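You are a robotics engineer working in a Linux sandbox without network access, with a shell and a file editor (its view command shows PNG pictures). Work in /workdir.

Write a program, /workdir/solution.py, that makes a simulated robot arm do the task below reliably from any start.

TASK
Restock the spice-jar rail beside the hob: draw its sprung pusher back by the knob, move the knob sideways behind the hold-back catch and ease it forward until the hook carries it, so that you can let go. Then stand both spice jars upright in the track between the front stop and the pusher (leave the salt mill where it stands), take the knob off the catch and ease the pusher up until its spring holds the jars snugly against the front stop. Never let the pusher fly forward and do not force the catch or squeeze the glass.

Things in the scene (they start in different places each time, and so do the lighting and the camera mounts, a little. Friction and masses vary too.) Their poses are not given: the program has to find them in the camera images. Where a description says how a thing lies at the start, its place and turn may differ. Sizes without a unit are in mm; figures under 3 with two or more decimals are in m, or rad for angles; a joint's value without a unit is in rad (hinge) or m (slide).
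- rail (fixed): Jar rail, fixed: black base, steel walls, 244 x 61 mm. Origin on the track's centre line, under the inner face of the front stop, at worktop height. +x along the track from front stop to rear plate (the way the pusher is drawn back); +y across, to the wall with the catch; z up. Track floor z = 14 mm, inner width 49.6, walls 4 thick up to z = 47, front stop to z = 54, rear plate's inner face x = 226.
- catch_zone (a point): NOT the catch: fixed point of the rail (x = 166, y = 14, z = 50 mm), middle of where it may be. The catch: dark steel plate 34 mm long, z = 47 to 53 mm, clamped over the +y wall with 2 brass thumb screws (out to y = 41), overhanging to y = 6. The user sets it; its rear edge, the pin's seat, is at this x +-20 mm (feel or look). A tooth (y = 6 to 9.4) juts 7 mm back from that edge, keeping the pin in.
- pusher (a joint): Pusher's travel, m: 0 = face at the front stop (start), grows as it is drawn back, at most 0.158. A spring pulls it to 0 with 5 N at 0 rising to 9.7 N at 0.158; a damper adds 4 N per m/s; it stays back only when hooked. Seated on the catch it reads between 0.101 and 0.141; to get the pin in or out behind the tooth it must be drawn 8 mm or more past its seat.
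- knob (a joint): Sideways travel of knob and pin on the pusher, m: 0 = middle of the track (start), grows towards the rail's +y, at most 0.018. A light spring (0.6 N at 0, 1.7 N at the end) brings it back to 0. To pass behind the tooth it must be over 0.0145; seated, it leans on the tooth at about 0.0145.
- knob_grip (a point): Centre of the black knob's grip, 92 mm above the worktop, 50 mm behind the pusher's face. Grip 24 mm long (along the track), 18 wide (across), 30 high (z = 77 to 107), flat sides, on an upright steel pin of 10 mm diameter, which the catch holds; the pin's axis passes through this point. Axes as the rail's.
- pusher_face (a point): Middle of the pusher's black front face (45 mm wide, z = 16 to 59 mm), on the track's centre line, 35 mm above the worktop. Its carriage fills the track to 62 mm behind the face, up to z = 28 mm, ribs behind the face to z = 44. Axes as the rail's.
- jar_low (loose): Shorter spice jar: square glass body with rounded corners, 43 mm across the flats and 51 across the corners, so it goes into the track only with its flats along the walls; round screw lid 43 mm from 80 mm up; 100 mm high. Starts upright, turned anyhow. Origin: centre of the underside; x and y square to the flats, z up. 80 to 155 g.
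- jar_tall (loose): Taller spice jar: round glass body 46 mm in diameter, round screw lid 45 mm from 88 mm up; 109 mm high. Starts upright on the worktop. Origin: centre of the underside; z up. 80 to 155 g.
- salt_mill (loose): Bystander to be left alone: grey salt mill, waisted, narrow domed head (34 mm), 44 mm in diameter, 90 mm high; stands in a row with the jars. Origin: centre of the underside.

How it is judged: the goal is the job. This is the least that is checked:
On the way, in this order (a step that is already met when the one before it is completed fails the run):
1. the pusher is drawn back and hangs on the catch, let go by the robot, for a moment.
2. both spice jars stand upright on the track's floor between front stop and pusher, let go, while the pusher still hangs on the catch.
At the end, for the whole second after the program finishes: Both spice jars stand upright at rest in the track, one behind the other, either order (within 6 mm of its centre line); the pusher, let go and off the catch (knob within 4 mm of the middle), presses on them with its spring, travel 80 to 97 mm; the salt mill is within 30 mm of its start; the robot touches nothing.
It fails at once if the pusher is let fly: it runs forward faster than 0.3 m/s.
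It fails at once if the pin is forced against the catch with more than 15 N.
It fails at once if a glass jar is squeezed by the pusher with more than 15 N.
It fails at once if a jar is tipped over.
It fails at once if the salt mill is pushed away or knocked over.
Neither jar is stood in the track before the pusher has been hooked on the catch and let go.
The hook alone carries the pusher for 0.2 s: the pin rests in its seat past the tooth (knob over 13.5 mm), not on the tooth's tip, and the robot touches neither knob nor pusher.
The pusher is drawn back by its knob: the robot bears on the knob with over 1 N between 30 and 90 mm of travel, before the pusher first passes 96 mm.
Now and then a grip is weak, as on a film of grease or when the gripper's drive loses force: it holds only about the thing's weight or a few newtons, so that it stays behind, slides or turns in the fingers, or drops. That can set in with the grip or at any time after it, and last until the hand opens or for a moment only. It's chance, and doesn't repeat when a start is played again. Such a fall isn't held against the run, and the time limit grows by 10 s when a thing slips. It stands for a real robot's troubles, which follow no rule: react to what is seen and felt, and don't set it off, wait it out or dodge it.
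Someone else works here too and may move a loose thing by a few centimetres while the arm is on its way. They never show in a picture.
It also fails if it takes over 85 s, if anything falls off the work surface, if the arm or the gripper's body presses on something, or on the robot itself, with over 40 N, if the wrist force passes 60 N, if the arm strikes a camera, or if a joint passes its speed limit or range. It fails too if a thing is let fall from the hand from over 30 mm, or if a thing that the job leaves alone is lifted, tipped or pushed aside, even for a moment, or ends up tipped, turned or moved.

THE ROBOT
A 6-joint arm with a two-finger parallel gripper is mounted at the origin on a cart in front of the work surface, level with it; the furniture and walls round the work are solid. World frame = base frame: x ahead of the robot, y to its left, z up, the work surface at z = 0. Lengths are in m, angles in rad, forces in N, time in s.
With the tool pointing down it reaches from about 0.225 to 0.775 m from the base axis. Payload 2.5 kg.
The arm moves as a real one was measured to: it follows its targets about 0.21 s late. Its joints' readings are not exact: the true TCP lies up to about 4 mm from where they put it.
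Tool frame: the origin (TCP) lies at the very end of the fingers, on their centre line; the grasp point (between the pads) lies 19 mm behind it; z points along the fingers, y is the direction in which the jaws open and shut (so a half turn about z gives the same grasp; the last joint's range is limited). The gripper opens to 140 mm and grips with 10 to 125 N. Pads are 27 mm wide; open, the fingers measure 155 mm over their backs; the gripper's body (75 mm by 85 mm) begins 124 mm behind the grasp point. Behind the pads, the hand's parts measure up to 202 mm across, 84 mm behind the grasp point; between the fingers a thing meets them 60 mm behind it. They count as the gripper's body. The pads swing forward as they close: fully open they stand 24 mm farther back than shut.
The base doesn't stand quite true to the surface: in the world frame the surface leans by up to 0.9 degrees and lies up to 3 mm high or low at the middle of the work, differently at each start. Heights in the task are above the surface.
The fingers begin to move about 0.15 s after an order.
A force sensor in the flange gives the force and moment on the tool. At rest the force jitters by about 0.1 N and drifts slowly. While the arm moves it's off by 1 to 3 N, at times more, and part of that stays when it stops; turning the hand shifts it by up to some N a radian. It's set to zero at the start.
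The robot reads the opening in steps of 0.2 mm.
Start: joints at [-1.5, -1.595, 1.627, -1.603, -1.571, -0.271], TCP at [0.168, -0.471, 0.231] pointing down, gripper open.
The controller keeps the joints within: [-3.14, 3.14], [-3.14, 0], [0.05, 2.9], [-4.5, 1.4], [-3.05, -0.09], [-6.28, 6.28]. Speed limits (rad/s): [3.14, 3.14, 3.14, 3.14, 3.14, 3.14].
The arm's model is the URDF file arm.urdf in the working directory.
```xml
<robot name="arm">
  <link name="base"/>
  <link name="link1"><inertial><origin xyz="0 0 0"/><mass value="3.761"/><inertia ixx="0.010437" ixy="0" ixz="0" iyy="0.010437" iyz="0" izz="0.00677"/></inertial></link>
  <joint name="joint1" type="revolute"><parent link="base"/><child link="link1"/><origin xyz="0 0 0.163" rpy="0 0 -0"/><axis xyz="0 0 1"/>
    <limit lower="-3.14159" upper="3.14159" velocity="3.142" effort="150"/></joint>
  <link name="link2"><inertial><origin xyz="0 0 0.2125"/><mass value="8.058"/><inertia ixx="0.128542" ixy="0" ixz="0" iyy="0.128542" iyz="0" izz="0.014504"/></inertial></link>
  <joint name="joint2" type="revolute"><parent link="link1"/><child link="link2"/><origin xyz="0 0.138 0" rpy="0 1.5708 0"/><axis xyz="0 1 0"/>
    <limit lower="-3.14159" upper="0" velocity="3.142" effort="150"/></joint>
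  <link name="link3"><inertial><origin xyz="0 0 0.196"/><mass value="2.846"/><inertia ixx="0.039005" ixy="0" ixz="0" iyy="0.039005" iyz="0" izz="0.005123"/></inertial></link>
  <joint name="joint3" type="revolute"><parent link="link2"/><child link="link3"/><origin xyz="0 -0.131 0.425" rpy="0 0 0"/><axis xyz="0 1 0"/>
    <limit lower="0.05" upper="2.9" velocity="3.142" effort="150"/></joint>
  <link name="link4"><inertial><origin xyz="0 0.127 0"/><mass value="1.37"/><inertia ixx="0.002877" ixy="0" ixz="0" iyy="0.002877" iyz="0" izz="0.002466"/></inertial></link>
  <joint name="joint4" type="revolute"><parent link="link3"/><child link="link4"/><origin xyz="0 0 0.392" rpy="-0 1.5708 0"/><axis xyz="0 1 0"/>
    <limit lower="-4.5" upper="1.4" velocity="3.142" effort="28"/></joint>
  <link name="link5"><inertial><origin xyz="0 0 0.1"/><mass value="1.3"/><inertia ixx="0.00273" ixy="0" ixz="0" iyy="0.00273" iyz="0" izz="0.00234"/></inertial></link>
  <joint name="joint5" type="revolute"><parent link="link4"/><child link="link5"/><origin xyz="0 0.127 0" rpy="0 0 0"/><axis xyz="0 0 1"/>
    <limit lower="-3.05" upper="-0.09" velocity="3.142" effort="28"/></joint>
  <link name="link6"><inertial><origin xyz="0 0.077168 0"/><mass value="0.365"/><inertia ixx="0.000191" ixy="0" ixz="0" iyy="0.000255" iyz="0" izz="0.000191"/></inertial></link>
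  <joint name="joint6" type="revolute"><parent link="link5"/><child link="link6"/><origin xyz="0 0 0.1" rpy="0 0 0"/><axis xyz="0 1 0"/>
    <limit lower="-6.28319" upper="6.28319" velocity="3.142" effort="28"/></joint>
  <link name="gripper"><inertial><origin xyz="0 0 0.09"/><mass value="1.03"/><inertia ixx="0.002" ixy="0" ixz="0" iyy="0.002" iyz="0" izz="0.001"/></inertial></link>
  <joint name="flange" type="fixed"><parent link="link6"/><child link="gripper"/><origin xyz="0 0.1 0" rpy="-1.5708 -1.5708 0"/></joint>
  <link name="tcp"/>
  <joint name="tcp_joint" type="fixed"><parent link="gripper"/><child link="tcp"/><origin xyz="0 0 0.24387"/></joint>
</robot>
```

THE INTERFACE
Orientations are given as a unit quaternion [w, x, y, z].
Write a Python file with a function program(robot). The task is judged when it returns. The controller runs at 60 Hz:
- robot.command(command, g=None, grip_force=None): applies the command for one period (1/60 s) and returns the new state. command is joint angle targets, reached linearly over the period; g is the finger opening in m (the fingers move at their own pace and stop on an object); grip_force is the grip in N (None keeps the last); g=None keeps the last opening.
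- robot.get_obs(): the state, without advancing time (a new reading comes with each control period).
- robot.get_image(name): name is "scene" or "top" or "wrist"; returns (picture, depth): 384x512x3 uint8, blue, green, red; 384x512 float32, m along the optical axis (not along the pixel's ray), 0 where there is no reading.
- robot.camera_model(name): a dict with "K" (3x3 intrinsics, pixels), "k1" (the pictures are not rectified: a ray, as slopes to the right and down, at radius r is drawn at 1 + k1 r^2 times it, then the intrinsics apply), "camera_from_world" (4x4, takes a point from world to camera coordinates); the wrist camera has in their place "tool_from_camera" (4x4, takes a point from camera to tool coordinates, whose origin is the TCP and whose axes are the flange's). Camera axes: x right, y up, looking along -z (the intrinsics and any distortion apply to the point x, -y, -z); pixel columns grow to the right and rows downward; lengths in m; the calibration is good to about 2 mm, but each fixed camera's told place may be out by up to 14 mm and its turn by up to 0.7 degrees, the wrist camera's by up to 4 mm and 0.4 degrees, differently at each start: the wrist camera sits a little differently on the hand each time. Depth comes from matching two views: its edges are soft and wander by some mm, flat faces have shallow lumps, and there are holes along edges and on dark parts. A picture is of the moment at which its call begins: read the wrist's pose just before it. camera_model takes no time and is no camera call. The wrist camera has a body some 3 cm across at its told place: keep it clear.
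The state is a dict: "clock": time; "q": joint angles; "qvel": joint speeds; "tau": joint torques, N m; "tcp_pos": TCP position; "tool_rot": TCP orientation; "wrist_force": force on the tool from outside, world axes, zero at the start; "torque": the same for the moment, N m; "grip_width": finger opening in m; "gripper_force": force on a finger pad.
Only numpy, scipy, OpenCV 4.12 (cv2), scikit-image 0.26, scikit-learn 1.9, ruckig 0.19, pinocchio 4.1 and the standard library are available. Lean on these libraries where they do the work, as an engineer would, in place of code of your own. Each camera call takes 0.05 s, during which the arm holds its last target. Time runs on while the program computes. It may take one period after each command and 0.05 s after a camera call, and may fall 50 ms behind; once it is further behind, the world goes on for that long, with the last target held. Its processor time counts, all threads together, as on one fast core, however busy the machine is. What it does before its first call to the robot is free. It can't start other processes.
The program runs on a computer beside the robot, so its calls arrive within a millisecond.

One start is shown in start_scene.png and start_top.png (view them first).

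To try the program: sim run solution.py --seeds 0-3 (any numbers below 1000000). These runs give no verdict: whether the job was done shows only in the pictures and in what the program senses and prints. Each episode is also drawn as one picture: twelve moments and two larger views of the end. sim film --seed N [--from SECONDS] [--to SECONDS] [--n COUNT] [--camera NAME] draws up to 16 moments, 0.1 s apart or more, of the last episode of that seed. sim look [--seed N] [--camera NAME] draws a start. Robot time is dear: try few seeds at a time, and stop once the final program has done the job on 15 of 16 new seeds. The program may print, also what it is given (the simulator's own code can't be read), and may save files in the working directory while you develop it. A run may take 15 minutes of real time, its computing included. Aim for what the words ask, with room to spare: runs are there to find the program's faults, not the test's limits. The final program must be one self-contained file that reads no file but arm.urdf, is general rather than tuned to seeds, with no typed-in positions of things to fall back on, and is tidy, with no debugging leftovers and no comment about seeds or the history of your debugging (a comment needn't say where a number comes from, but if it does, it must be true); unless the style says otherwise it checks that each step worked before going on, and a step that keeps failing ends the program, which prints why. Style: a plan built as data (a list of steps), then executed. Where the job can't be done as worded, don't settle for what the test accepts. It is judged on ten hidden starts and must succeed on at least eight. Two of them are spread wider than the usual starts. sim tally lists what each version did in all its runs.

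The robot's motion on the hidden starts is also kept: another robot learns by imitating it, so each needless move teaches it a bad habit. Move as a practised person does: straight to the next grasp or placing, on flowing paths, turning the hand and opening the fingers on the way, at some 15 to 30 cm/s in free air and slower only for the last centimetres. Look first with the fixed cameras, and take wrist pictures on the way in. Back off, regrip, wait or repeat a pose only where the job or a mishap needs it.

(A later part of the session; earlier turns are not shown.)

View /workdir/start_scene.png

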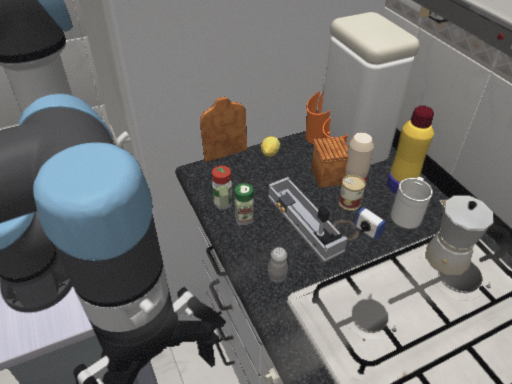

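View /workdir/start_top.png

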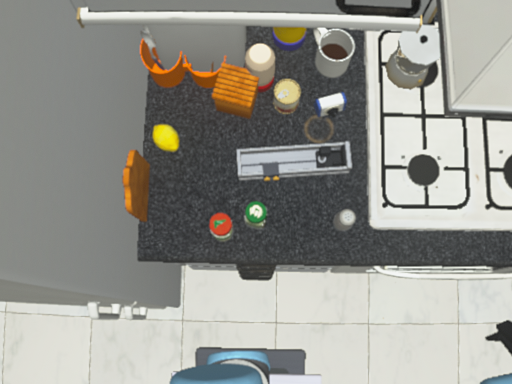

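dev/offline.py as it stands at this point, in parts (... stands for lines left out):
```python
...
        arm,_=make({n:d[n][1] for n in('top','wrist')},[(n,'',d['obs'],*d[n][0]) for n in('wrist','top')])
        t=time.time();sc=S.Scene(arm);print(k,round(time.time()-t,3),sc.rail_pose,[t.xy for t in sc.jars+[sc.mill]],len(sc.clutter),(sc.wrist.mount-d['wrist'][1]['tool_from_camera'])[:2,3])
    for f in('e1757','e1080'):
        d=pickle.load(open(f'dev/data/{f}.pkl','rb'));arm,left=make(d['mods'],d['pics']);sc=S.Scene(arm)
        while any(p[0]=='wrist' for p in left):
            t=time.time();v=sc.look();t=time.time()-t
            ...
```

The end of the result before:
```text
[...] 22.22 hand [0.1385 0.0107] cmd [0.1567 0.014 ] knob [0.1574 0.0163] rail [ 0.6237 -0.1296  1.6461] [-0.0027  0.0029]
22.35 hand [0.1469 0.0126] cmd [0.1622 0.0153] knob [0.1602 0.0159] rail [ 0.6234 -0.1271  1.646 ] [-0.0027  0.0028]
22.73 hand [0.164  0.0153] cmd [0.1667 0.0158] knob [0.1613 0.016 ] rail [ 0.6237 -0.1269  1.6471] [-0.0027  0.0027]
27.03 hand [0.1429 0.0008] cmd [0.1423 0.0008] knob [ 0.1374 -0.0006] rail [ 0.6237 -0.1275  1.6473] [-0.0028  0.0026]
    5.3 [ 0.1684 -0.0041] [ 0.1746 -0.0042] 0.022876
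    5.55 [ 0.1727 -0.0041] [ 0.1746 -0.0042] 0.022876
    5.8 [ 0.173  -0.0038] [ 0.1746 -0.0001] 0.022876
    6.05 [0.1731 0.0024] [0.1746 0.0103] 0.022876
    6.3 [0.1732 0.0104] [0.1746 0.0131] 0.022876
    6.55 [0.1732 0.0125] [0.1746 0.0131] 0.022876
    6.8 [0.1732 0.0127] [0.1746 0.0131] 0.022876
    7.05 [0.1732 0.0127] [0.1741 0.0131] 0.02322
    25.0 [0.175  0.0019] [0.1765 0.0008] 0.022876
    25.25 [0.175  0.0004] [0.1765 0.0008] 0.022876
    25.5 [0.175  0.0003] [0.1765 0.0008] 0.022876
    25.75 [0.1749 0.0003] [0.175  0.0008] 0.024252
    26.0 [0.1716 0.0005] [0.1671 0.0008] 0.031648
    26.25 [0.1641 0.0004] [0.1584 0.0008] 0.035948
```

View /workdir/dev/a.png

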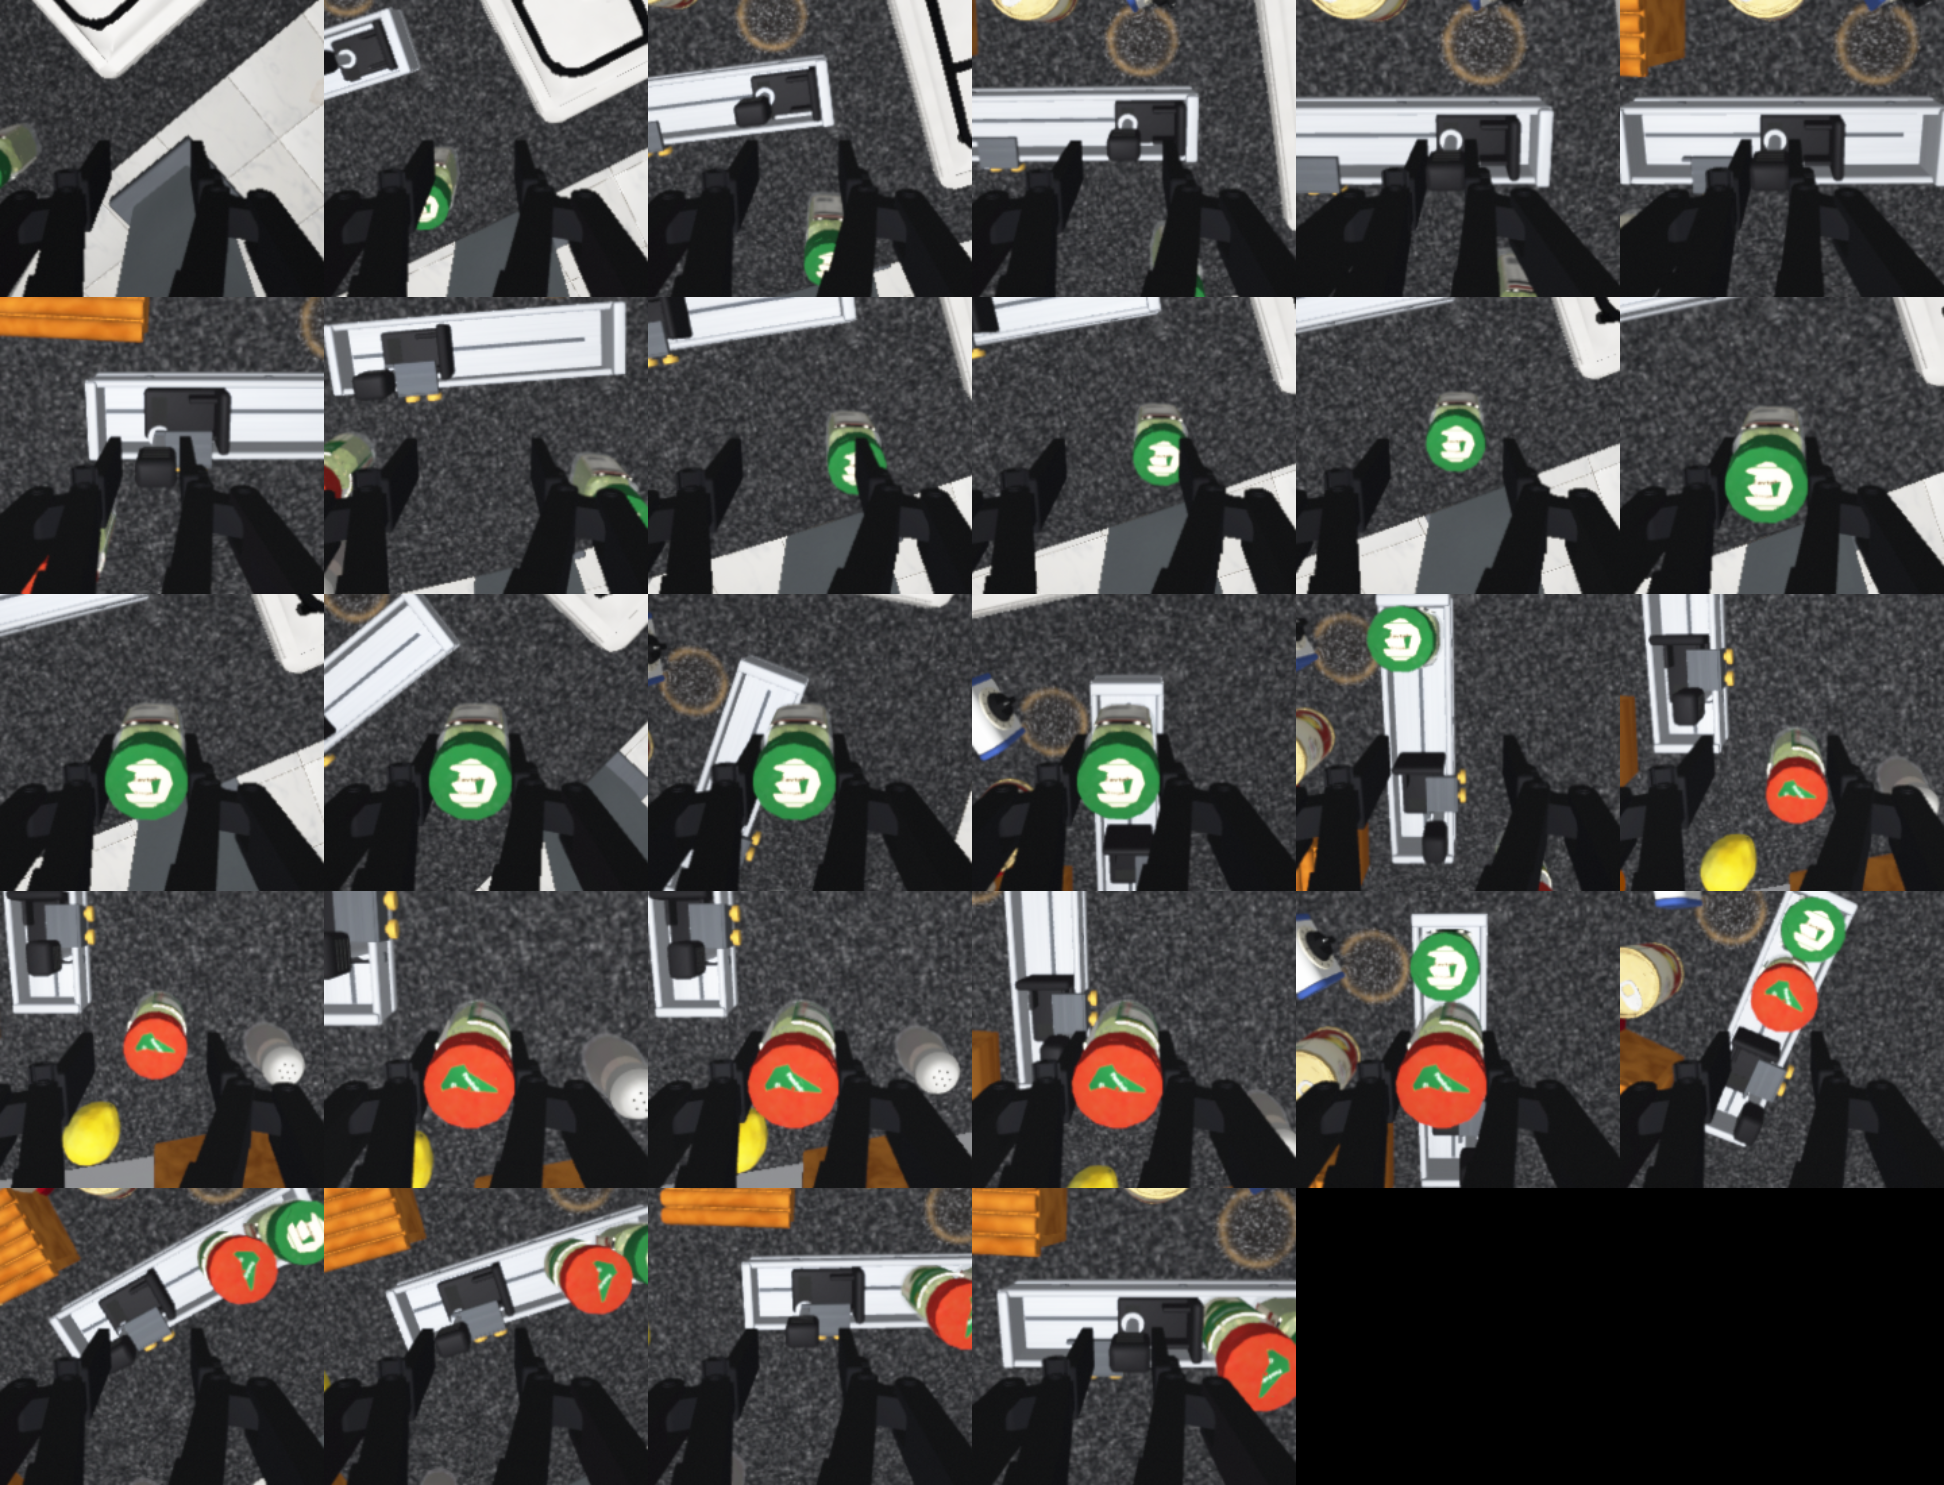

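```bash
cd /workdir; cat > dev/t3.py <<'E'
from offline import *
F={'fo':(-.008,.054,-1),'fi_top':(0,.054,1),'fi_floor':(0,.014,-1),'ri_floor':(.226,.014,1),'ri_top':(.226,.05,-1),'ro':(.234,.05,1)}
for f in ('r10351','r02718','e1757','e1080'):
    d=pickle.load(open(f'dev/data/{f}.pkl','rb'));arm,left=make(d['mods'],d['pics']);sc=S.Scene(arm)
    while any(p[0]=='wrist' for p in left):
        v=sc.look();out={}
        for n,(x,z,s) in F.items():
            p=np.array([(x,y,z) for y in np.arange(-.014,.015,.002)])
            o,k=v.edges(sc.rail_frame(),p,np.tile([s,0,0.],(len(p),1)),.004)
            if k.sum()>7:out[n]=round(float((x+s*np.median(o[k]))*1e3),1)
        x,y=sc.to_rail(sc.footing(v.band(.044,.06))).T;h=v.band(.044,.06)[:,2];k=(x>.228)&(x<.233)&(abs(y)<.02)
        if len(out)>3:print(f,(sc.to_rail(v.pose[:2,3])*1e3).round(),out,np.median(h[k]).round(4) if k.any() else '')
E
python3 dev/t3.py
```

```text
match 0.6480689
r10351 [-91.  17.] {'fo': -8.0, 'fi_top': 1.4, 'ri_floor': 229.0, 'ri_top': 227.2, 'ro': 234.6} 0.0495
r10351 [ -8. -52.] {'fo': -8.0, 'fi_top': 1.6, 'ri_floor': 229.0, 'ri_top': 227.6, 'ro': 234.8} 0.0495
r10351 [ 34. -80.] {'fo': -7.8, 'fi_top': 1.4, 'ri_floor': 228.8, 'ri_top': 227.4, 'ro': 234.4} 0.0496
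r10351 [ 49. -82.] {'fo': -8.0, 'fi_top': 1.4, 'ri_floor': 228.6, 'ri_top': 227.4, 'ro': 234.4} 0.0496
r10351 [105. -82.] {'fo': -8.0, 'fi_top': 1.4, 'fi_floor': 0.4, 'ri_floor': 228.0, 'ri_top': 227.2, 'ro': 234.2} 0.0497
r10351 [172. -65.] {'fo': -8.0, 'fi_top': 1.6, 'fi_floor': -0.2, 'ri_top': 227.0, 'ro': 234.2} 0.0499
r10351 [ 92. -16.] {'fo': -8.0, 'fi_top': 0.8, 'ri_floor': 227.8, 'ri_top': 227.0, 'ro': 234.2} 0.0497
r10351 [19. 30.] {'fo': -8.0, 'fi_top': 1.4, 'ri_top': 227.6, 'ro': 234.6} 0.0491
r10351 [ 5. 40.] {'fo': -8.0, 'fi_top': 0.8, 'ri_top': 227.5, 'ro': 234.8} 0.0493
r10351 [-3. 13.] {'fo': -8.0, 'ri_floor': 229.2, 'ri_top': 226.8, 'ro': 234.0} 0.0497
r10351 [ 27. -15.] {'fo': -8.0, 'ri_floor': 228.6, 'ri_top': 227.4, 'ro': 234.6} 0.0494
match 0.67633235
r02718 [-60.  51.] {'fo': -8.0, 'fi_top': 1.4, 'ri_floor': 228.8, 'ri_top': 226.6, 'ro': 234.4} 0.0493
r02718 [ 29. -56.] {'fo': -8.2, 'fi_top': 1.0, 'ri_floor': 228.6, 'ri_top': 226.8, 'ro': 234.2} 0.0496
r02718 [ 35. -83.] {'fo': -8.2, 'fi_top': 0.8, 'ri_floor': 228.6, 'ri_top': 226.8, 'ro': 234.2} 0.0497
r02718 [ 48. -84.] {'fo': -8.0, 'fi_top': 1.4, 'ri_floor': 228.6, 'ri_top': 226.6, 'ro': 234.2} 0.0497
r02718 [104. -84.] {'fo': -8.0, 'fi_top': 1.2, 'fi_floor': 0.6, 'ri_floor': 227.8, 'ri_top': 226.6, 'ro': 233.8} 0.0497
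r02718 [151. -68.] {'fo': -8.0, 'fi_top': 1.2, 'fi_floor': -0.2, 'ri_floor': 227.2, 'ri_top': 226.6, 'ro': 234.0} 0.0499
r02718 [ 44. -17.] {'fo': -8.0, 'fi_top': 1.2, 'ri_floor': 228.4, 'ri_top': 226.8, 'ro': 234.2} 0.0496
r02718 [-21.  25.] {'fo': -8.0, 'fi_top': 0.2, 'ri_top': 226.6, 'ro': 234.2} 0.0496
r02718 [ 26. -15.] {'fo': -8.0, 'ri_floor': 228.3, 'ri_top': 226.8, 'ro': 234.4} 0.0494
match 0.66067624
e1757 [-102.   26.] {'fo': -8.0, 'fi_top': 1.6, 'ri_floor': 229.2, 'ri_top': 227.4, 'ro': 234.6} 0.0494
e1757 [-31. -31.] {'fo': -8.0, 'fi_top': 1.2, 'ri_floor': 229.0, 'ri_top': 227.4, 'ro': 234.6} 0.0493
e1757 [ 17. -69.] {'fo': -8.0, 'fi_top': 1.8, 'ri_floor': 229.1, 'ri_top': 227.8, 'ro': 234.8} 0.0496
e1757 [ 40. -86.] {'fo': -8.0, 'fi_top': 1.2, 'ri_floor': 228.4, 'ri_top': 227.4, 'ro': 234.4} 0.05
e1757 [119. -84.] {'fo': -7.8, 'fi_top': 0.2, 'ri_floor': 228.0, 'ri_top': 227.2, 'ro': 234.6} 0.05
e1757 [39. 36.] {'fo': -8.0, 'fi_top': 1.2, 'ri_floor': 228.4, 'ri_top': 227.2, 'ro': 234.4} 0.0495
e1757 [117.  66.] {'fo': -8.0, 'fi_top': 0.4, 'ri_floor': 228.2, 'ri_top': 227.3} 0.0496
match 0.63024336
e1080 [-76.  70.] {'fo': -8.0, 'fi_top': 1.4, 'ri_floor': 228.8, 'ri_top': 226.8, 'ro': 234.6} 0.049
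e1080 [-10.  -1.] {'fo': -8.2, 'fi_top': 1.4, 'ri_floor': 228.6, 'ri_top': 227.0, 'ro': 234.6} 0.0495
e1080 [ 35. -47.] {'fo': -8.0, 'fi_top': 0.8, 'ri_floor': 228.2, 'ri_top': 226.6, 'ro': 234.2} 0.0497
e1080 [ 56. -69.] {'fo': -8.2, 'fi_top': 1.0, 'ri_floor': 228.4, 'ri_top': 226.8, 'ro': 234.4} 0.0498
e1080 [135. -68.] {'fo': -8.0, 'fi_top': 0.2, 'ri_floor': 227.5, 'ri_top': 226.8, 'ro': 234.4} 0.0498
e1080 [-26.  26.] {'fo': -8.0, 'fi_top': 1.2, 'ri_floor': 228.0, 'ri_top': 226.2, 'ro': 234.4} 0.0497
e1080 [-36.  67.] {'fo': -8.4, 'fi_top': 1.0, 'ri_floor': 227.9, 'ri_top': 226.4, 'ro': 233.6} 0.0495
e1080 [-45. 105.] {'fo': -8.0, 'fi_top': 1.4, 'ri_floor': 228.2, 'ri_top': 226.6} 0.0494
e1080 [130. 166.] {'fo': -8.0, 'fi_top': 0.4, 'ri_top': 226.8, 'ro': 234.4} 0.0497
```

```bash
cd /workdir; python3 - <<'E'
s=open('solution.py').read()
def rep(a,b,n=1):
    global s
    assert s.count(a)>=1,a
    s=s.replace(a,b)
def cut(a,b,new):
    global s
    i=s.index(a);j=s.index(b,i) if b else len(s);s=s[:i]+new+s[j:]
rep("RAIL_X = (-0.008, 0.232)        #","RAIL_X = (-0.0082, 0.2342)      #")
rep("KNOB_TCP_Z, KNOB_OPENING, KNOB_SLACK, KNOB_FORCE = 0.080,","KNOB_TCP_Z, KNOB_OPENING, KNOB_SLACK, KNOB_FORCE = 0.070,")
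rep("PAST_SEAT = 0.011               # how far the pin is drawn past its seat to clear the tooth","PAST_SEAT = 0.012               # how far the hand goes past the seat; the arm gives 1.5 mm under the spring")
rep("0.052, 0.070, 25.0","0.052, 0.070, 18.0")
rep("KNOB_LENGTH, KNOB_TOP, KNOB_SEATED_Y = 0.024, 0.107, 0.0145","KNOB_LENGTH, KNOB_TOP, KNOB_SEATED_Y = 0.024, 0.107, (0.0145, 0.0175)")
rep("MARGIN = 0.012                  # kept round and over obstacles","MARGIN = 0.012                  # kept round and over obstacles\nTOO_TALL = 0.135                # taller obstacles are gone round, not over\nUP = np.eye(6)[2]\nTRIES = 4")
rep("from dataclasses import dataclass\n","from collections import Counter\nfrom dataclasses import dataclass\nfrom functools import partial\n")
cut("    def arrived(self","    def picture(self",'''    def finish(self, settle, stop=lambda: False):
        """Runs the strokes out and gives the arm time to follow. Halts and returns False if told to stop."""
        if self.run(self.time_left() + settle, stop):
            self.halt()
            return False
        return True

''')
cut("    def close_on(self","\n\n# ---------------------------------------------------------------- cameras",'''    def close(self, force, rate=np.inf):
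        """Closes the fingers until they stand still."""
        self.fingers(0.0, force, rate)
        self.run(0.18)
        widths = []

        def still():
            widths.append(self.width)
            return len(widths) > 4 and np.ptp(widths[-4:]) < 0.0003

        self.run(1.5, still)

    def gripping(self, width):
        """Whether the fingers press firmly on something of this width."""
        return -0.0035 < self.width - width < 0.0015 and self.state["gripper_force"] > 0.4 * self.grip_force
''')
rep("    seen_at: float = -np.inf\n    slot: float = None          # its place along the track\n","    seen_at: float = -np.inf\n")
rep('        print("match", best)\n','')
rep("self.seats, self.clutter, self.held = [], None, None","self.seats, self.clutter, self.held, self.flat_misfit = [], None, None, 0.0")
cut("    def track_jar(self","    def track_flats",'''    def track_jar(self, view, jar):
        """Finds the jar's lid, level and at its height over the worktop or over the track's floor."""
        found = []
        for base in (0.0, FLOOR_Z):
            top = base + jar.height
            for points in view.patches(top - 0.004, top + 0.004):
                centre, diameter, filled = circle_round(self.footing(points))
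                x, y = self.to_rail(centre)
                in_track = 0 < x < RAIL_X[1] and abs(y) < 0.007
                if (abs(diameter - jar.lid - 0.001) < 0.004 and filled > 0.55 and in_track == (base > 0)
                        and abs(np.median(points[:, 2]) - top) < 0.0025):
                    found.append((np.linalg.norm(centre - jar.xy), centre, base))
        moved, centre, base = min(found, key=lambda f: f[0], default=(np.inf, None, None))
        if moved < 0.15:
            jar.xy, jar.base, jar.seen_at = centre, base, self.arm.time
            if jar.square and base == 0:
                self.track_flats(view, jar, moved > 0.008)

''')
cut("# ---------------------------------------------------------------- skills",None,'''# ---------------------------------------------------------------- skills

class Job:
    """The steps' actions and recoveries. An action raises StepFailed if its check does not pass."""

    def __init__(self, arm, scene):
        self.arm, self.scene = arm, scene
        self.lane = 0.0             # the hand's y in the rail's frame that has the gripped knob in the middle
        self.hang = np.zeros(2)     # the held jar's underside along the tool's x and z

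    # Getting about

    def height(self):
        return self.arm.position[2] - self.scene.surface(self.arm.position[:2])

    def pushed(self, limit, axis=None):
        """A condition: the wrist force has changed by more than the limit from now on."""
        start = self.arm.force(6)
        if axis is None:
            return lambda: np.linalg.norm(self.arm.force(3) - start) > limit
        return lambda: (self.arm.force(3) - start) @ axis > limit

    def travel(self, goal, speed, radius, hang=0.0, but=None):
        """Starts the lowest short way to the goal: up, across (bowed round tall things) and down, blended."""
        arm, scene = self.arm, self.scene
        start, obstacles = arm.goal, scene.obstacles(but)
        low, tall = obstacles[obstacles[:, 2] < TOO_TALL], obstacles[obstacles[:, 2] >= TOO_TALL]
        low_tree, tall_tree, shares = cKDTree(low[:, :2]), cKDTree(tall[:, :2]), np.linspace(0, 1, 21)
        line = goal[:2] - start[:2]
        # Right at its ends the way is known to be free, so the margin grows from there.
        room = radius + np.minimum(MARGIN, 0.4 * np.linalg.norm(line) * np.minimum(shares, 1 - shares))
        options = []
        for bend in (0, 0.1, -0.1, 0.2, -0.2, 0.35, -0.35):
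            bow = bend * turned(line, np.pi / 2)
            path = start[:2] + np.outer(shares, line) + np.outer(4 * shares * (1 - shares), bow)
            floor = np.array([low[near, 2].max(initial=0.0) + scene.surface(xy)
                              for xy, near in zip(path, low_tree.query_ball_point(path, room))]) + MARGIN + hang
            crowding = np.maximum(0.08 - tall_tree.query(path)[0], 0).sum()
            options.append((max(floor.max(), goal[2]) + 0.4 * np.linalg.norm(bow) + 0.5 * crowding, bow, floor))
        _, bow, floor = min(options, key=lambda option: option[0])
        top = max(floor.max() + 0.003, goal[2])
        rise, delay = max(top - start[2], 0.0), 0.0
        across = Stroke(goal - start + UP * (top - goal[2] - rise), speed, bow)
        # The first and last 2 mm across may be covered at any height.
        slack = min(0.002 / max(np.linalg.norm(line), 0.04 * abs(goal[3] - start[3]), 1e-6), 0.5)
        passing = across.time_at(np.clip(shares, slack, 1 - slack))
        if rise > 0:
            arm.add(Stroke(UP * rise, min(speed, 5 * rise)))
        while delay < 1.0 and any(arm.target(delay + t)[2] < z for t, z in zip(passing, floor)):
            delay += 2 * PERIOD
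        arm.add(across, delay)
        if top > goal[2]:
            fall = Stroke(UP * (goal[2] - top), min(0.15, 4 * (top - goal[2])))
            arm.add(fall, delay + max((passing - fall.time_at((top - floor) / (top - goal[2]))).max(), 0.0))

    def correct(self, pose):
        distance = np.linalg.norm((pose - self.arm.goal)[:3])
        self.arm.move(pose, np.clip(5 * distance, 0.02, 0.2))

    def home_in(self, aim, notice=lambda view: None):
        """Follows the strokes under way, correcting their end with wrist pictures, until nearly there."""
        arm = self.arm

        def nearly_there():
            away = arm.goal - arm.target()
            return np.linalg.norm(away[:2]) < 0.008 and abs(away[3]) < 0.1

        for _ in range(20):
            arm.run(0.35, nearly_there)
            notice(self.scene.look())
            self.correct(aim())
            if nearly_there():
                return
        raise StepFailed("the target does not stand still")

    def rise(self, height):
        arm = self.arm
        arm.move(arm.goal + UP * max(self.scene.surface(arm.goal[:2]) + height - arm.goal[2], 0.0), 0.2)

    # The knob

    def knob_pose(self, x, y, height=KNOB_TCP_Z):
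        yaw = wrap(self.scene.rail_pose[2] - np.pi / 2, np.pi)
        return self.scene.pose(self.scene.to_world([x, y]), height, yaw)

    def along_track(self):
        return self.scene.rail_frame()[:3, 0]

    def grip_knob(self):
        arm, scene = self.arm, self.scene
        hooked = scene.knob[1] > 0.01
        # A little to the rear, so that closing draws the pusher back and cannot press it onto a stop,
        # and a little against the coming sideways move, so that a slip leaves the knob on the pads.
        x, y = scene.knob + [0.003, 0.003 if hooked else -0.003]

        def notice(view):
            if scene.rail_refined and not hooked:
                scene.find_seat(view)

        hover = KNOB_TOP + 0.025
        self.travel(self.knob_pose(x, y, hover), FREE_SPEED, JAR_OPENING / 2 + PAD_THICKNESS)
        arm.run(arm.time_left(), lambda: self.height() > hover - 0.01)
        arm.fingers(KNOB_OPENING)
        arm.run(arm.time_left() - 1.3)
        self.home_in(lambda: self.knob_pose(x, y, hover), notice)
        if not (scene.rail_refined and scene.seats):
            raise StepFailed("the wrist camera does not show the rail and its catch")
        arm.move(self.knob_pose(x, y), 0.14)
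        blocked = self.pushed(10, UP[:3])
        arm.run(0.25, blocked)
        notice(scene.look())
        self.correct(self.knob_pose(x, y))
        if not arm.finish(0.0, blocked):
            raise StepFailed("the fingers were blocked on the way down")
        arm.close(KNOB_FORCE, rate=0.15)
        self.lane = y - scene.knob[1]
        self.check_knob_grip()

    def check_knob_grip(self):
        if not self.arm.gripping(KNOB_LENGTH):
            raise StepFailed(f"no firm grip on the knob (fingers at {self.arm.width * 1000:.0f} mm)")

    def leave_knob(self):
        """Recovery: lets the knob back onto its stop and opens the hand."""
        self.arm.fingers(KNOB_OPENING, rate=0.05)
        self.arm.finish(0.7)

    def knob_stroke(self, settle, limit, trouble):
        """Runs out a move of the gripped knob, stopping if the grip goes or the force changes by the limit."""
        jammed = self.pushed(limit)
        if not self.arm.finish(settle, lambda: jammed() or not self.arm.gripping(KNOB_LENGTH)):
            self.check_knob_grip()
            raise StepFailed(trouble)

    def draw_back(self):
        arm, scene = self.arm, self.scene
        end, lane = scene.seated_x + PAST_SEAT, self.lane - 0.0003
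        arm.move(self.knob_pose(end, lane), 0.12)
        if arm.time_left() > 0.8 and not arm.run(0.5, lambda: not arm.gripping(KNOB_LENGTH)):
            scene.look()
            self.correct(self.knob_pose(end, lane))
        self.knob_stroke(0.12, 12, "the pusher jams")

    def ease_forward(self, x, y, speed):
        """Starts the knob forward on the front finger, the other one clear, to a little past x."""
        self.arm.fingers(KNOB_SLACK, rate=0.04)
        self.arm.move(self.knob_pose(x + (KNOB_SLACK - KNOB_LENGTH) / 2 - 0.004, y), speed)

    def hook(self):
        arm, scene = self.arm, self.scene
        y = self.lane + HOOK_Y
        arm.move(self.knob_pose(scene.seated_x + PAST_SEAT, y), 0.05)
        self.knob_stroke(0.1, 9, "the pin does not pass behind the tooth")
        loaded = arm.force(6)
        self.ease_forward(scene.seated_x, y, 0.025)
        arm.finish(0.15, self.pushed(13, self.along_track()))
        relief = (arm.force(6) - loaded) @ self.along_track()
        knob = scene.find_knob(scene.look())
        print("hook", relief, knob, scene.seated_x, np.array(scene.seats))
        if relief < 4 or knob is None or abs(knob[0] - scene.seated_x) > 0.0035 or knob[1] < 0.012:
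            raise StepFailed("the hook does not carry the pusher")
        scene.knob = np.array([scene.seated_x, np.clip(knob[1] + 0.0005, *KNOB_SEATED_Y)])
        arm.fingers(JAR_OPENING)

    def unhook(self):
        arm, scene = self.arm, self.scene
        end = scene.seated_x + PAST_SEAT
        arm.move(self.knob_pose(end, scene.to_rail(arm.goal[:2])[1]), 0.04)
        self.knob_stroke(0.0, 11, "the pusher does not come off its seat")
        arm.move(self.knob_pose(end, self.lane), 0.05)
        self.knob_stroke(0.1, 9, "the pin does not come out from behind the tooth")

    def renew_knob_grip(self):
        """Recovery: slackens the grip, takes the knob past the tooth and to the middle, and grips again."""
        arm, scene = self.arm, self.scene
        arm.halt()
        arm.fingers(arm.width + 0.004, rate=0.03)
        arm.run(0.4)
        end = scene.seated_x + PAST_SEAT
        arm.move(self.knob_pose(end + 0.001, scene.to_rail(arm.goal[:2])[1]), 0.06)
        arm.finish(0.0)
        arm.fingers(KNOB_LENGTH + 0.002, rate=0.04)
        arm.run(2.0, lambda: arm.width < KNOB_LENGTH + 0.003)
        arm.move(self.knob_pose(end + 0.001, self.lane - 0.001), 0.04)
        arm.then(self.knob_pose(end, self.lane), 0.01)
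        arm.finish(0.0)
        arm.close(KNOB_FORCE)

    def ease_up(self):
        arm, scene = self.arm, self.scene
        snug = PIN_BEHIND_FACE + sum(jar.width for jar in scene.jars)
        loaded = arm.force(6)
        # The lane is overshot a little, so that the pin keeps clear of the catch; the slack pad slides.
        self.correct(self.knob_pose(scene.seated_x + PAST_SEAT, self.lane - 0.0008))
        self.ease_forward(snug, self.lane - 0.0008, 0.04)
        if arm.run(min(0.75, arm.time_left() - 0.25), self.pushed(7, self.along_track())):
            arm.halt()
            raise StepFailed("the pin is still on the catch")
        arm.finish(0.15, lambda: (arm.force(3) - loaded) @ self.along_track() > 13)
        relief = (arm.force(6) - loaded) @ self.along_track()
        knob = scene.find_knob(scene.look())
        print("ease", relief, knob, snug)
        if relief < 4 or knob is None or abs(knob[0] - snug) > 0.005 or abs(knob[1]) > 0.004:
            raise StepFailed("the pusher does not rest on the jars")
        scene.knob = knob

    def withdraw(self):
        arm, scene = self.arm, self.scene
        self.rise(KNOB_TOP + 0.035)
        arm.finish(0.15)
        scene.look()
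        for jar in scene.jars:
            print("end", jar.name, scene.to_rail(jar.xy), jar.base, jar.seen_at == arm.time)
            if jar.base == 0 or jar.seen_at < arm.time:
                raise StepFailed(f"the {jar.name} is not seen standing in the track")

    # The jars

    def track_yaw(self):
        """Yaw of the hand with its jaws across the track, the one that keeps the camera to the robot's right."""
        return wrap(self.scene.rail_pose[2] + np.pi / 2, np.pi) - np.pi / 2

    def other_jar(self, jar):
        return next(other for other in self.scene.jars if other is not jar)

    def slot(self, jar):
        """The jar's place along the track: at the front stop, or behind the other jar if that is in."""
        other, front = self.other_jar(jar), 0.0
        if other.base > 0:
            front = self.scene.to_rail(other.xy)[0] + other.width / 2
        room = self.scene.seated_x - PIN_BEHIND_FACE - front - jar.width
        return front + min(JAR_GAP, room / 2) + jar.width / 2

    def stocked(self, jar):
        """Whether the jar stands in the track and leaves room for the other one."""
        other = self.other_jar(jar)
        behind = self.scene.seated_x - PIN_BEHIND_FACE - self.scene.to_rail(jar.xy)[0] - jar.width / 2
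        return jar.base > 0 and (other.base > 0 or behind > other.width + 0.005)

    def clearance(self, near, yaw):
        """Room round the open hand at a jar, given the obstacles relative to the jar's underside."""
        x, y = turned(near[:, :2], -yaw).T
        above, reach = near[:, 2] - JAR_TCP_Z, JAR_OPENING / 2
        room = 1.0
        # Pads, finger links, body and camera: height over the TCP, middle along x, half sizes along x and y.
        for level, middle, half_x, half_y in ((0, 0, PAD_HALF_WIDTH, reach + PAD_THICKNESS),
                                              (PAD_LENGTH, 0, 0.02, reach + 0.033),
                                              (0.14, 0, 0.04, 0.07), (0.2, 0.077, 0.025, 0.035)):
            gap = np.hypot(np.maximum(np.abs(x - middle) - half_x, 0), np.maximum(np.abs(y) - half_y, 0))
            room = min(room, gap[above > level - 0.005].min(initial=1.0))
        return room

    def grasp_yaw(self, jar):
        """The yaw with room for the fingers that takes the least turning, on to the track included."""
        now, final = self.arm.goal[3], self.track_yaw()
        if jar.base > 0:
            return final
        near = self.scene.obstacles(but=jar) - np.r_[jar.xy, 0]
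        near = near[np.linalg.norm(near[:, :2], axis=1) < 0.15]
        if jar.square and jar.yaw is not None:
            yaws = final + wrap(jar.yaw - final, np.pi / 2) + np.pi / 2 * np.arange(-1, 2)
        else:
            yaws = np.r_[now, final + np.radians(np.arange(-90, 91, 15))]
        costs = [0.8 * abs(yaw - now) + abs(yaw - final) + 300 * max(0.014 - self.clearance(near, yaw), 0)
                 for yaw in yaws]
        return yaws[np.argmin(costs)]

    def pick(self, jar):
        arm, scene = self.arm, self.scene
        hover = jar.base + max(j.height for j in scene.jars) + 0.024

        def aim():
            return scene.pose(jar.xy, hover, self.grasp_yaw(jar))

        self.travel(aim(), FREE_SPEED, JAR_OPENING / 2 + PAD_THICKNESS)
        arm.run(min(0.3, arm.time_left() - 0.6))
        self.home_in(aim)
        blocked = self.pushed(8, UP[:3])
        yaw, aimed_at = arm.goal[3], jar.xy
        arm.move(scene.pose(jar.xy, jar.base + JAR_TCP_Z, yaw), 0.15)
        arm.run(0.17)
        scene.look()
        if jar.seen_at < arm.time or np.linalg.norm(jar.xy - aimed_at) > 0.008:
            arm.halt()
            raise StepFailed(f"the {jar.name} is not where it was")
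        self.correct(scene.pose(jar.xy, jar.base + JAR_TCP_Z, yaw))
        if not arm.finish(0.0, blocked):
            raise StepFailed("the fingers were blocked on the way down")
        arm.close(JAR_FORCE)
        print("pick", jar.name, arm.width, jar.xy, jar.yaw, yaw)
        if not arm.gripping(jar.width):
            raise StepFailed(f"no firm, square grip on the {jar.name} (fingers at {arm.width * 1000:.0f} mm)")
        scene.held, self.hang = jar, np.array([0.0, JAR_TCP_Z])

    def check_hold(self, jar):
        """Measures how the jar hangs in the hand."""
        found = self.scene.lid_in_hand(self.scene.look())
        print("hold", round(self.arm.state["clock"], 2), found, self.arm.width, self.arm.state["gripper_force"])
        if found is None or self.arm.width < jar.width - 0.008:
            raise StepFailed(f"the {jar.name} has left the fingers")
        lid, lean = found
        self.hang = np.array([lid[0] - jar.height * np.sin(lean), lid[2] + jar.height])
        if self.hang[1] > JAR_TCP_Z + 0.005 or abs(lean) > 0.05 or not self.arm.gripping(jar.width):
            raise StepFailed(f"the {jar.name} slips")

    def holding_pose(self, xy, underside, yaw):
        """Pose of the hand that puts the held jar's underside over a point of the worktop."""
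        return self.scene.pose(xy - turned([self.hang[0], 0.0], yaw), underside + self.hang[1], yaw)

    def slot_pose(self, jar, underside, aside=(0.0, 0.0)):
        return self.holding_pose(self.scene.to_world(np.add([self.slot(jar), 0.0], aside)), underside, self.track_yaw())

    def carry(self, jar):
        arm = self.arm
        start, hover = self.height(), PUSHER_Z + MARGIN

        def grip_lost():
            return not arm.gripping(jar.width)

        self.rise(hover + JAR_TCP_Z)
        arm.run(1.0, lambda: self.height() > start + 0.008 or grip_lost())
        self.check_hold(jar)
        # The second jar comes in a little to the rear, clear of the first.
        aside = (0.007 if self.other_jar(jar).base > 0 else 0.0, 0.0)
        self.travel(self.slot_pose(jar, hover, aside), CARRY_SPEED, jar.radius, self.hang[1], but=jar)
        while arm.time_left() > 0.1:
            arm.run(min(0.3, arm.time_left() - 0.1), grip_lost)
            self.check_hold(jar)
        self.correct(self.slot_pose(jar, hover))

    def lower(self, jar, pose_at, floor, speed):
        """Lowers the held jar until it bears on something. Returns how far over the floor it then is."""
        arm = self.arm
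        touched = self.pushed(4, UP[:3])
        arm.move(pose_at(floor + 0.0025), speed)
        arm.then(pose_at(floor - 0.0015), 0.014, overlap=0.25)
        arm.finish(0.2, lambda: touched() or arm.width < jar.width - 0.005)
        return self.height() - self.hang[1] - floor

    def let_go(self):
        self.arm.fingers(JAR_OPENING)
        self.arm.run(0.15)
        self.scene.held = None

    def insert(self, jar):
        arm, scene = self.arm, self.scene
        for sideways in (0.0, 0.0015, -0.0015):
            pose_at = partial(self.slot_pose, jar, aside=(0.0, sideways))
            if sideways:
                arm.move(pose_at(PUSHER_Z), 0.05)
                arm.finish(0.1)
            gap = self.lower(jar, pose_at, FLOOR_Z, 0.06)
            print("insert", gap)
            if gap > 0.003:
                self.check_hold(jar)
            else:
                break
        else:
            raise StepFailed(f"the {jar.name} does not go into the track")
        self.let_go()
        jar.xy = scene.to_world([self.slot(jar), 0.0])
        self.rise(FLOOR_Z + jar.height + MARGIN + 0.003)
        arm.run(0.15)
        scene.look()
        print("stands", scene.to_rail(jar.xy), jar.base, jar.seen_at == arm.time)
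        if jar.seen_at < arm.time or not self.stocked(jar):
            raise StepFailed(f"the {jar.name} does not stand in its place")

    def put_down(self, jar):
        """Stands a slipping jar on the nearest free spot between the hand and where it came from, or in its slot."""
        arm, scene = self.arm, self.scene
        here, yaw = arm.goal[:2], arm.goal[3]
        if np.linalg.norm(self.slot_pose(jar, 0.0)[:2] - here) < 0.025 and abs(yaw - self.track_yaw()) < 0.3:
            pose_at, floor = partial(self.slot_pose, jar), FLOOR_Z
            clear = self.height() - self.hang[1] if abs(scene.to_rail(here)[1]) < 0.002 else PUSHER_Z + 0.004
            arm.move(pose_at(clear), 0.15)
            arm.finish(0.0)
        else:
            spots = np.linspace(here, jar.xy, 20)
            free = cKDTree(scene.obstacles(but=jar)[:, :2]).query(spots)[0] > jar.radius + 0.025
            spot = spots[np.r_[free[:-1], True].argmax()]
            floor = jar.base if np.array_equal(spot, jar.xy) else 0.0

            def pose_at(underside):
                return self.holding_pose(spot, underside, yaw)

            if np.linalg.norm(spot - here) > 0.004:
                self.travel(pose_at(floor + 0.02), 0.2, jar.radius, self.hang[1], but=jar)
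                arm.finish(0.0, lambda: arm.width < jar.width - 0.005)
        self.lower(jar, pose_at, floor, 0.1)

    def regain(self, jar):
        """Recovery: sets the jar down if it is still in the hand, lets go, and finds it again."""
        arm, scene = self.arm, self.scene
        arm.halt()
        if scene.held is jar:
            if arm.width > jar.width - 0.005 and self.height() - self.hang[1] > jar.base + 0.001:
                self.put_down(jar)
            jar.xy = arm.position[:2]
        if arm.opening_goal < JAR_OPENING:
            self.let_go()
        arm.run(0.15)
        scene.look()
        lost_at = jar.xy
        for back in (0.07, 0.15):
            if jar.seen_at == arm.time:
                return
            yaw = arm.goal[3]
            self.travel(scene.pose(lost_at * (1 - back / np.linalg.norm(lost_at)), 0.15, yaw), FREE_SPEED, 0.045)
            arm.finish(0.1)
            scene.look()
        if jar.seen_at < arm.time:
            raise StepFailed(f"the {jar.name} is not seen standing anywhere")


# ---------------------------------------------------------------- the plan

@dataclass
class Step:
    name: str
    action: Callable
    recovery: Callable = None
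    back: int = 0                           # how many steps to go back after the recovery
    done: Callable = lambda: False          # true if the step is not needed


def build_plan(job):
    scene = job.scene
    plan = [Step("grip the knob", job.grip_knob, job.leave_knob),
            Step("draw the pusher back", job.draw_back, job.renew_knob_grip),
            Step("hook it on the catch", job.hook, job.renew_knob_grip, back=1)]
    for jar in sorted(scene.jars, key=lambda jar: np.linalg.norm(jar.xy - scene.to_world(scene.knob))):
        regain, stocked = partial(job.regain, jar), partial(job.stocked, jar)
        plan += [Step(f"pick the {jar.name}", partial(job.pick, jar), regain, 0, stocked),
                 Step(f"carry the {jar.name}", partial(job.carry, jar), regain, 1, stocked),
                 Step(f"stand the {jar.name} in the track", partial(job.insert, jar), regain, 2, stocked)]
    return plan + [Step("grip the knob again", job.grip_knob, job.leave_knob),
                   Step("take it off the catch", job.unhook, job.renew_knob_grip),
                   Step("ease the pusher up to the jars", job.ease_up, job.renew_knob_grip),
                   Step("withdraw", job.withdraw)]


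def execute(plan, job):
    index, failures = 0, Counter()
    while index < len(plan):
        step = plan[index]
        try:
            print(round(job.arm.state["clock"], 2), step.name)
            if not step.done():
                step.action()
            index += 1
        except StepFailed as failure:
            failures[index] += 1
            if step.recovery is None or failures[index] == TRIES:
                raise StepFailed(f"{step.name}: {failure}") from None
            print(f"{step.name}: {failure}; trying again")
            step.recovery()
            index -= step.back


MODEL = pin.buildModelFromUrdf("arm.urdf")


def program(robot):
    arm = Arm(robot, MODEL)
    try:
        job = Job(arm, Scene(arm))
        execute(build_plan(job), job)
        print("The rail is restocked.")
    except StepFailed as failure:
        arm.halt()
        arm.run(0.3)
        print(f"Stopped: {failure}")
''')
open('solution.py','w').write(s)
E
bash dev/run.sh 2-5
```

```text
seed 2: ran (27.23 s)
  peaks (forces smoothed over 0.04 s; joint_speed as a share of its limit): {'wrist_N': 13.47, 'joint_speed': 0.51}; upsets: ['jar_low was moved 19 mm at 2.0 s']
  printed:
    0.08 grip the knob
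    3.6 draw the pusher back
    5.22 hook it on the catch
    hook 9.363056746989898 [0.1745 0.0154] 0.17565481929099966 [0.1706 0.1707 0.1708]
    6.97 pick the short jar
    pick short jar 0.042312 [ 0.5255 -0.0927] 1.1868238913561442 -0.3839724354387526
    9.4 carry the short jar
    hold 9.78 (array([ 0.0018,  0.    , -0.0484]), np.float64(0.005601396064542154)) 0.042312 18.415045249275863
    hold 10.15 (array([ 0.002 ,  0.    , -0.0484]), np.float64(0.010322471611395465)) 0.042312 18.41594249359332
    hold 10.52 (array([ 0.0019,  0.    , -0.0484]), np.float64(0.011429785209007282)) 0.042312 18.435335130197927
    hold 10.88 (array([ 0.002 ,  0.    , -0.0484]), np.float64(0.01000994771411422)) 0.042312 18.446618645684794
    hold 11.18 (array([ 0.0017,  0.    , -0.0484]), np.float64(0.006592435888704884)) 0.042312 18.450144542148337
    11.18 stand the short jar in the track
    insert 0.0008771777223533141
    stands [ 0.0257 -0.0003] 0.014 True
    13.08 pick the tall jar
    pick tall jar 0.044548000000000004 [ 0.4724 -0.1836] None -1.7503049787426388
    15.37 carry the tall jar
    hold 15.75 (array([ 0.0012,  0.    , -0.0566]), np.float64(0.007717929333377601)) 0.044548000000000004 18.2104048342444
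    hold 16.12 (array([ 0.001 ,  0.    , -0.0566]), np.float64(0.007614594070649167)) 0.044548000000000004 18.202352807857096
    hold 16.5 (array([ 0.0013,  0.    , -0.0567]), np.float64(0.009664148185127052)) 0.044548000000000004 18.213926882017404
    hold 16.88 (array([ 0.0014,  0.    , -0.0566]), np.float64(0.006597623065837886)) 0.044548000000000004 18.2171893841587
    hold 17.1 (array([ 0.0013,  0.    , -0.0566]), np.float64(0.0070493021199823465)) 0.044548000000000004 18.21288189617917
    17.1 stand the tall jar in the track
    insert 0.00019305189610445937
    stands [ 0.074  -0.0017] 0.014 True
    19.1 grip the knob again
    21.82 take it off the catch
    23.23 ease the pusher up to the jars
    ease 9.442813339414077 [ 0.1389 -0.0002] 0.139
    24.93 withdraw
    end short jar [0.0231 0.001 ] 0.014 True
    end tall jar [0.066  0.0004] 0.014 True
    The rail is restocked.
    log 30348
seed 3: ran (28.07 s, 0.07 s of it while the program computed)
  peaks (forces smoothed over 0.04 s; joint_speed as a share of its limit): {'wrist_N': 15.5, 'joint_speed': 0.55}; upsets: ['jar_low was moved 25 mm at 2.1 s']
  printed:
    0.08 grip the knob
    3.57 draw the pusher back
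    5.02 hook it on the catch
    hook 9.422210564498757 [0.1547 0.0159] 0.15562637449890288 [0.1507 0.1506 0.1506]
    6.77 pick the tall jar
    pick tall jar 0.044204 [0.4932 0.0672] None -1.604237928505654
    9.58 carry the tall jar
    hold 9.97 (array([ 0.0006,  0.    , -0.0564]), np.float64(0.006365625354937383)) 0.044204 17.859721022250596
    hold 10.33 (array([ 0.0005,  0.    , -0.0564]), np.float64(0.004781353129458165)) 0.044204 17.86676686926512
    hold 10.7 (array([ 0.0004,  0.    , -0.0564]), np.float64(0.004273650595004548)) 0.044204 17.86236094631022
    hold 11.07 (array([ 0.0005,  0.    , -0.0563]), np.float64(0.007227971851736756)) 0.044204 17.862500968622044
    hold 11.42 (array([ 0.0006,  0.    , -0.0563]), np.float64(0.009247505838801143)) 0.044204 17.86294904857641
    11.42 stand the tall jar in the track
    insert -0.00011108745230888235
    stands [ 0.0269 -0.0001] 0.014 True
    13.42 pick the short jar
    pick short jar 0.042312 [0.4146 0.0402] 0.20943951023931956 -1.3613568165555767
    16.27 carry the short jar
    hold 16.65 (array([ 0.0008,  0.    , -0.048 ]), np.float64(0.006058960386169433)) 0.042312 18.480545226578755
    hold 17.03 (array([ 0.0009,  0.    , -0.048 ]), np.float64(0.009402060527020561)) 0.042312 18.490259332775096
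    hold 17.42 (array([ 0.0008,  0.    , -0.048 ]), np.float64(0.004144377872264551)) 0.042312 18.496706822058044
    hold 17.8 (array([ 0.0009,  0.    , -0.0479]), np.float64(0.007878703560574199)) 0.042312 18.499746283669296
    hold 18.07 (array([ 0.0008,  0.    , -0.0479]), np.float64(0.005098592644783184)) 0.042312 18.50373490103763
    18.07 stand the short jar in the track
    insert 0.00036115123608195486
    stands [0.0759 0.0001] 0.014 True
    20.05 grip the knob again
    22.8 take it off the catch
    24.25 ease the pusher up to the jars
    ease 8.810377351643554 [ 0.1384 -0.0003] 0.139
    25.45 withdraw
    end short jar [0.0752 0.0002] 0.014 False
    Stopped: withdraw: the short jar is not seen standing in the track
    log 82726
seed 4: ran (27.87 s)
  peaks (forces smoothed over 0.04 s; joint_speed as a share of its limit): {'wrist_N': 14.61, 'joint_speed': 0.45}
  printed:
    0.08 grip the knob
    3.72 draw the pusher back
    5.33 hook it on the catch
    hook 9.080652090811702 [0.1753 0.0167] 0.17616797669748058 [0.1714 0.171  0.1712]
    7.08 pick the tall jar
    pick tall jar 0.044548000000000004 [ 0.5423 -0.1628] None -1.7494535241837204
    9.93 carry the tall jar
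    hold 10.32 (array([ 0.0007,  0.    , -0.0567]), np.float64(-0.0033384933351866186)) 0.044548000000000004 18.92110537737608
    hold 10.68 (array([ 0.0007,  0.    , -0.0567]), np.float64(-0.0018360451127220577)) 0.044548000000000004 18.925557316979393
    hold 11.05 (array([ 0.0007,  0.    , -0.0567]), np.float64(-0.004740208195769766)) 0.044548000000000004 18.929435752797872
    hold 11.23 (array([ 0.0008,  0.    , -0.0567]), np.float64(0.0004763860540353567)) 0.044548000000000004 18.928647494176403
    11.23 stand the tall jar in the track
    insert 0.000417647879742215
    stands [0.0282 0.0002] 0.014 True
    13.17 pick the short jar
    pick short jar 0.042484 [0.5529 0.1273] 0.8377580409572782 -2.3038346126325147
    15.85 carry the short jar
    hold 16.23 (array([ 0.0011,  0.    , -0.0483]), np.float64(0.0024990512039984292)) 0.042484 18.176097117830068
    hold 16.62 (array([ 0.001 ,  0.    , -0.0483]), np.float64(0.004820926249724818)) 0.042484 18.176996055990458
    hold 17.0 (array([ 0.001 ,  0.    , -0.0482]), np.float64(0.003242169648607932)) 0.042484 18.19580173236318
    hold 17.38 (array([ 0.0009,  0.    , -0.0482]), np.float64(0.0036429446430586063)) 0.042484 18.192538814619184
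    17.38 stand the short jar in the track
    insert 0.0006127513618485649
    stands [ 0.0773 -0.0002] 0.014 True
    19.35 grip the knob again
    22.1 take it off the catch
    23.53 ease the pusher up to the jars
    ease 9.713974003695148 [ 0.1389 -0.0001] 0.139
    25.25 withdraw
    end short jar [ 0.0752 -0.0003] 0.014 False
    Stopped: withdraw: the short jar is not seen standing in the track
    log 61013
seed 5: ran (26.66 s, 0.07 s of it while the program computed)
  peaks (forces smoothed over 0.04 s; joint_speed as a share of its limit): {'wrist_N': 12.55, 'joint_speed': 0.46}
  printed:
    0.08 grip the knob
    3.52 draw the pusher back
    4.95 hook it on the catch
    hook 9.017481572683163 [0.153  0.0162] 0.15403789213861827 [0.149  0.1489 0.1491]
    6.7 pick the tall jar
    pick tall jar 0.044204 [ 0.4855 -0.1897] None -1.6969209556729048
    9.53 carry the tall jar
    hold 9.92 (array([ 0.0001,  0.    , -0.0563]), np.float64(-0.0021487434411990576)) 0.044204 17.90377686935244
    hold 10.28 (array([ 0.0001,  0.    , -0.0563]), np.float64(-0.004000437818075343)) 0.044204 17.902578752691625
    hold 10.65 (array([-0.0002,  0.    , -0.0563]), np.float64(-0.0032391269974495446)) 0.044204 17.9185301225516
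    hold 10.97 (array([-0.    ,  0.    , -0.0563]), np.float64(-0.0020582384867898888)) 0.044204 17.916330632579047
    10.97 stand the tall jar in the track
    insert -2.198687862610578e-05
    stands [ 0.0279 -0.0008] 0.014 True
    12.95 pick the short jar
    pick short jar 0.042312 [ 0.4995 -0.0164] 0.10471975511965978 -1.466076571675237
    15.38 carry the short jar
    hold 15.77 (array([ 0.0005,  0.    , -0.048 ]), np.float64(-0.003265920651510884)) 0.042312 18.671895997831598
    hold 16.13 (array([ 0.0007,  0.    , -0.0481]), np.float64(-0.00482045385770247)) 0.042312 18.678858581988607
    hold 16.52 (array([ 0.0007,  0.    , -0.0481]), np.float64(-0.0028653895598975765)) 0.042312 18.672602797450963
    hold 16.68 (array([ 0.0006,  0.    , -0.048 ]), np.float64(-0.003066345353453174)) 0.042312 18.669823767850175
    16.68 stand the short jar in the track
    insert 0.0004411187891589768
    stands [ 0.0773 -0.0004] 0.014 True
    18.65 grip the knob again
    21.37 take it off the catch
    22.8 ease the pusher up to the jars
    ease 8.30923311903729 [ 0.1378 -0.0005] 0.139
    23.97 withdraw
    end short jar [0.0762 0.0004] 0.014 False
    Stopped: withdraw: the short jar is not seen standing in the track
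    log 56114
seed 2 drawn, picture: /workdir/pics/film_14_2.png
seed 3 drawn, picture: /workdir/pics/film_14_3.png
seed 4 drawn, picture: /workdir/pics/film_14_4.png
seed 5 drawn, picture: /workdir/pics/film_14_5.png
4 run
```

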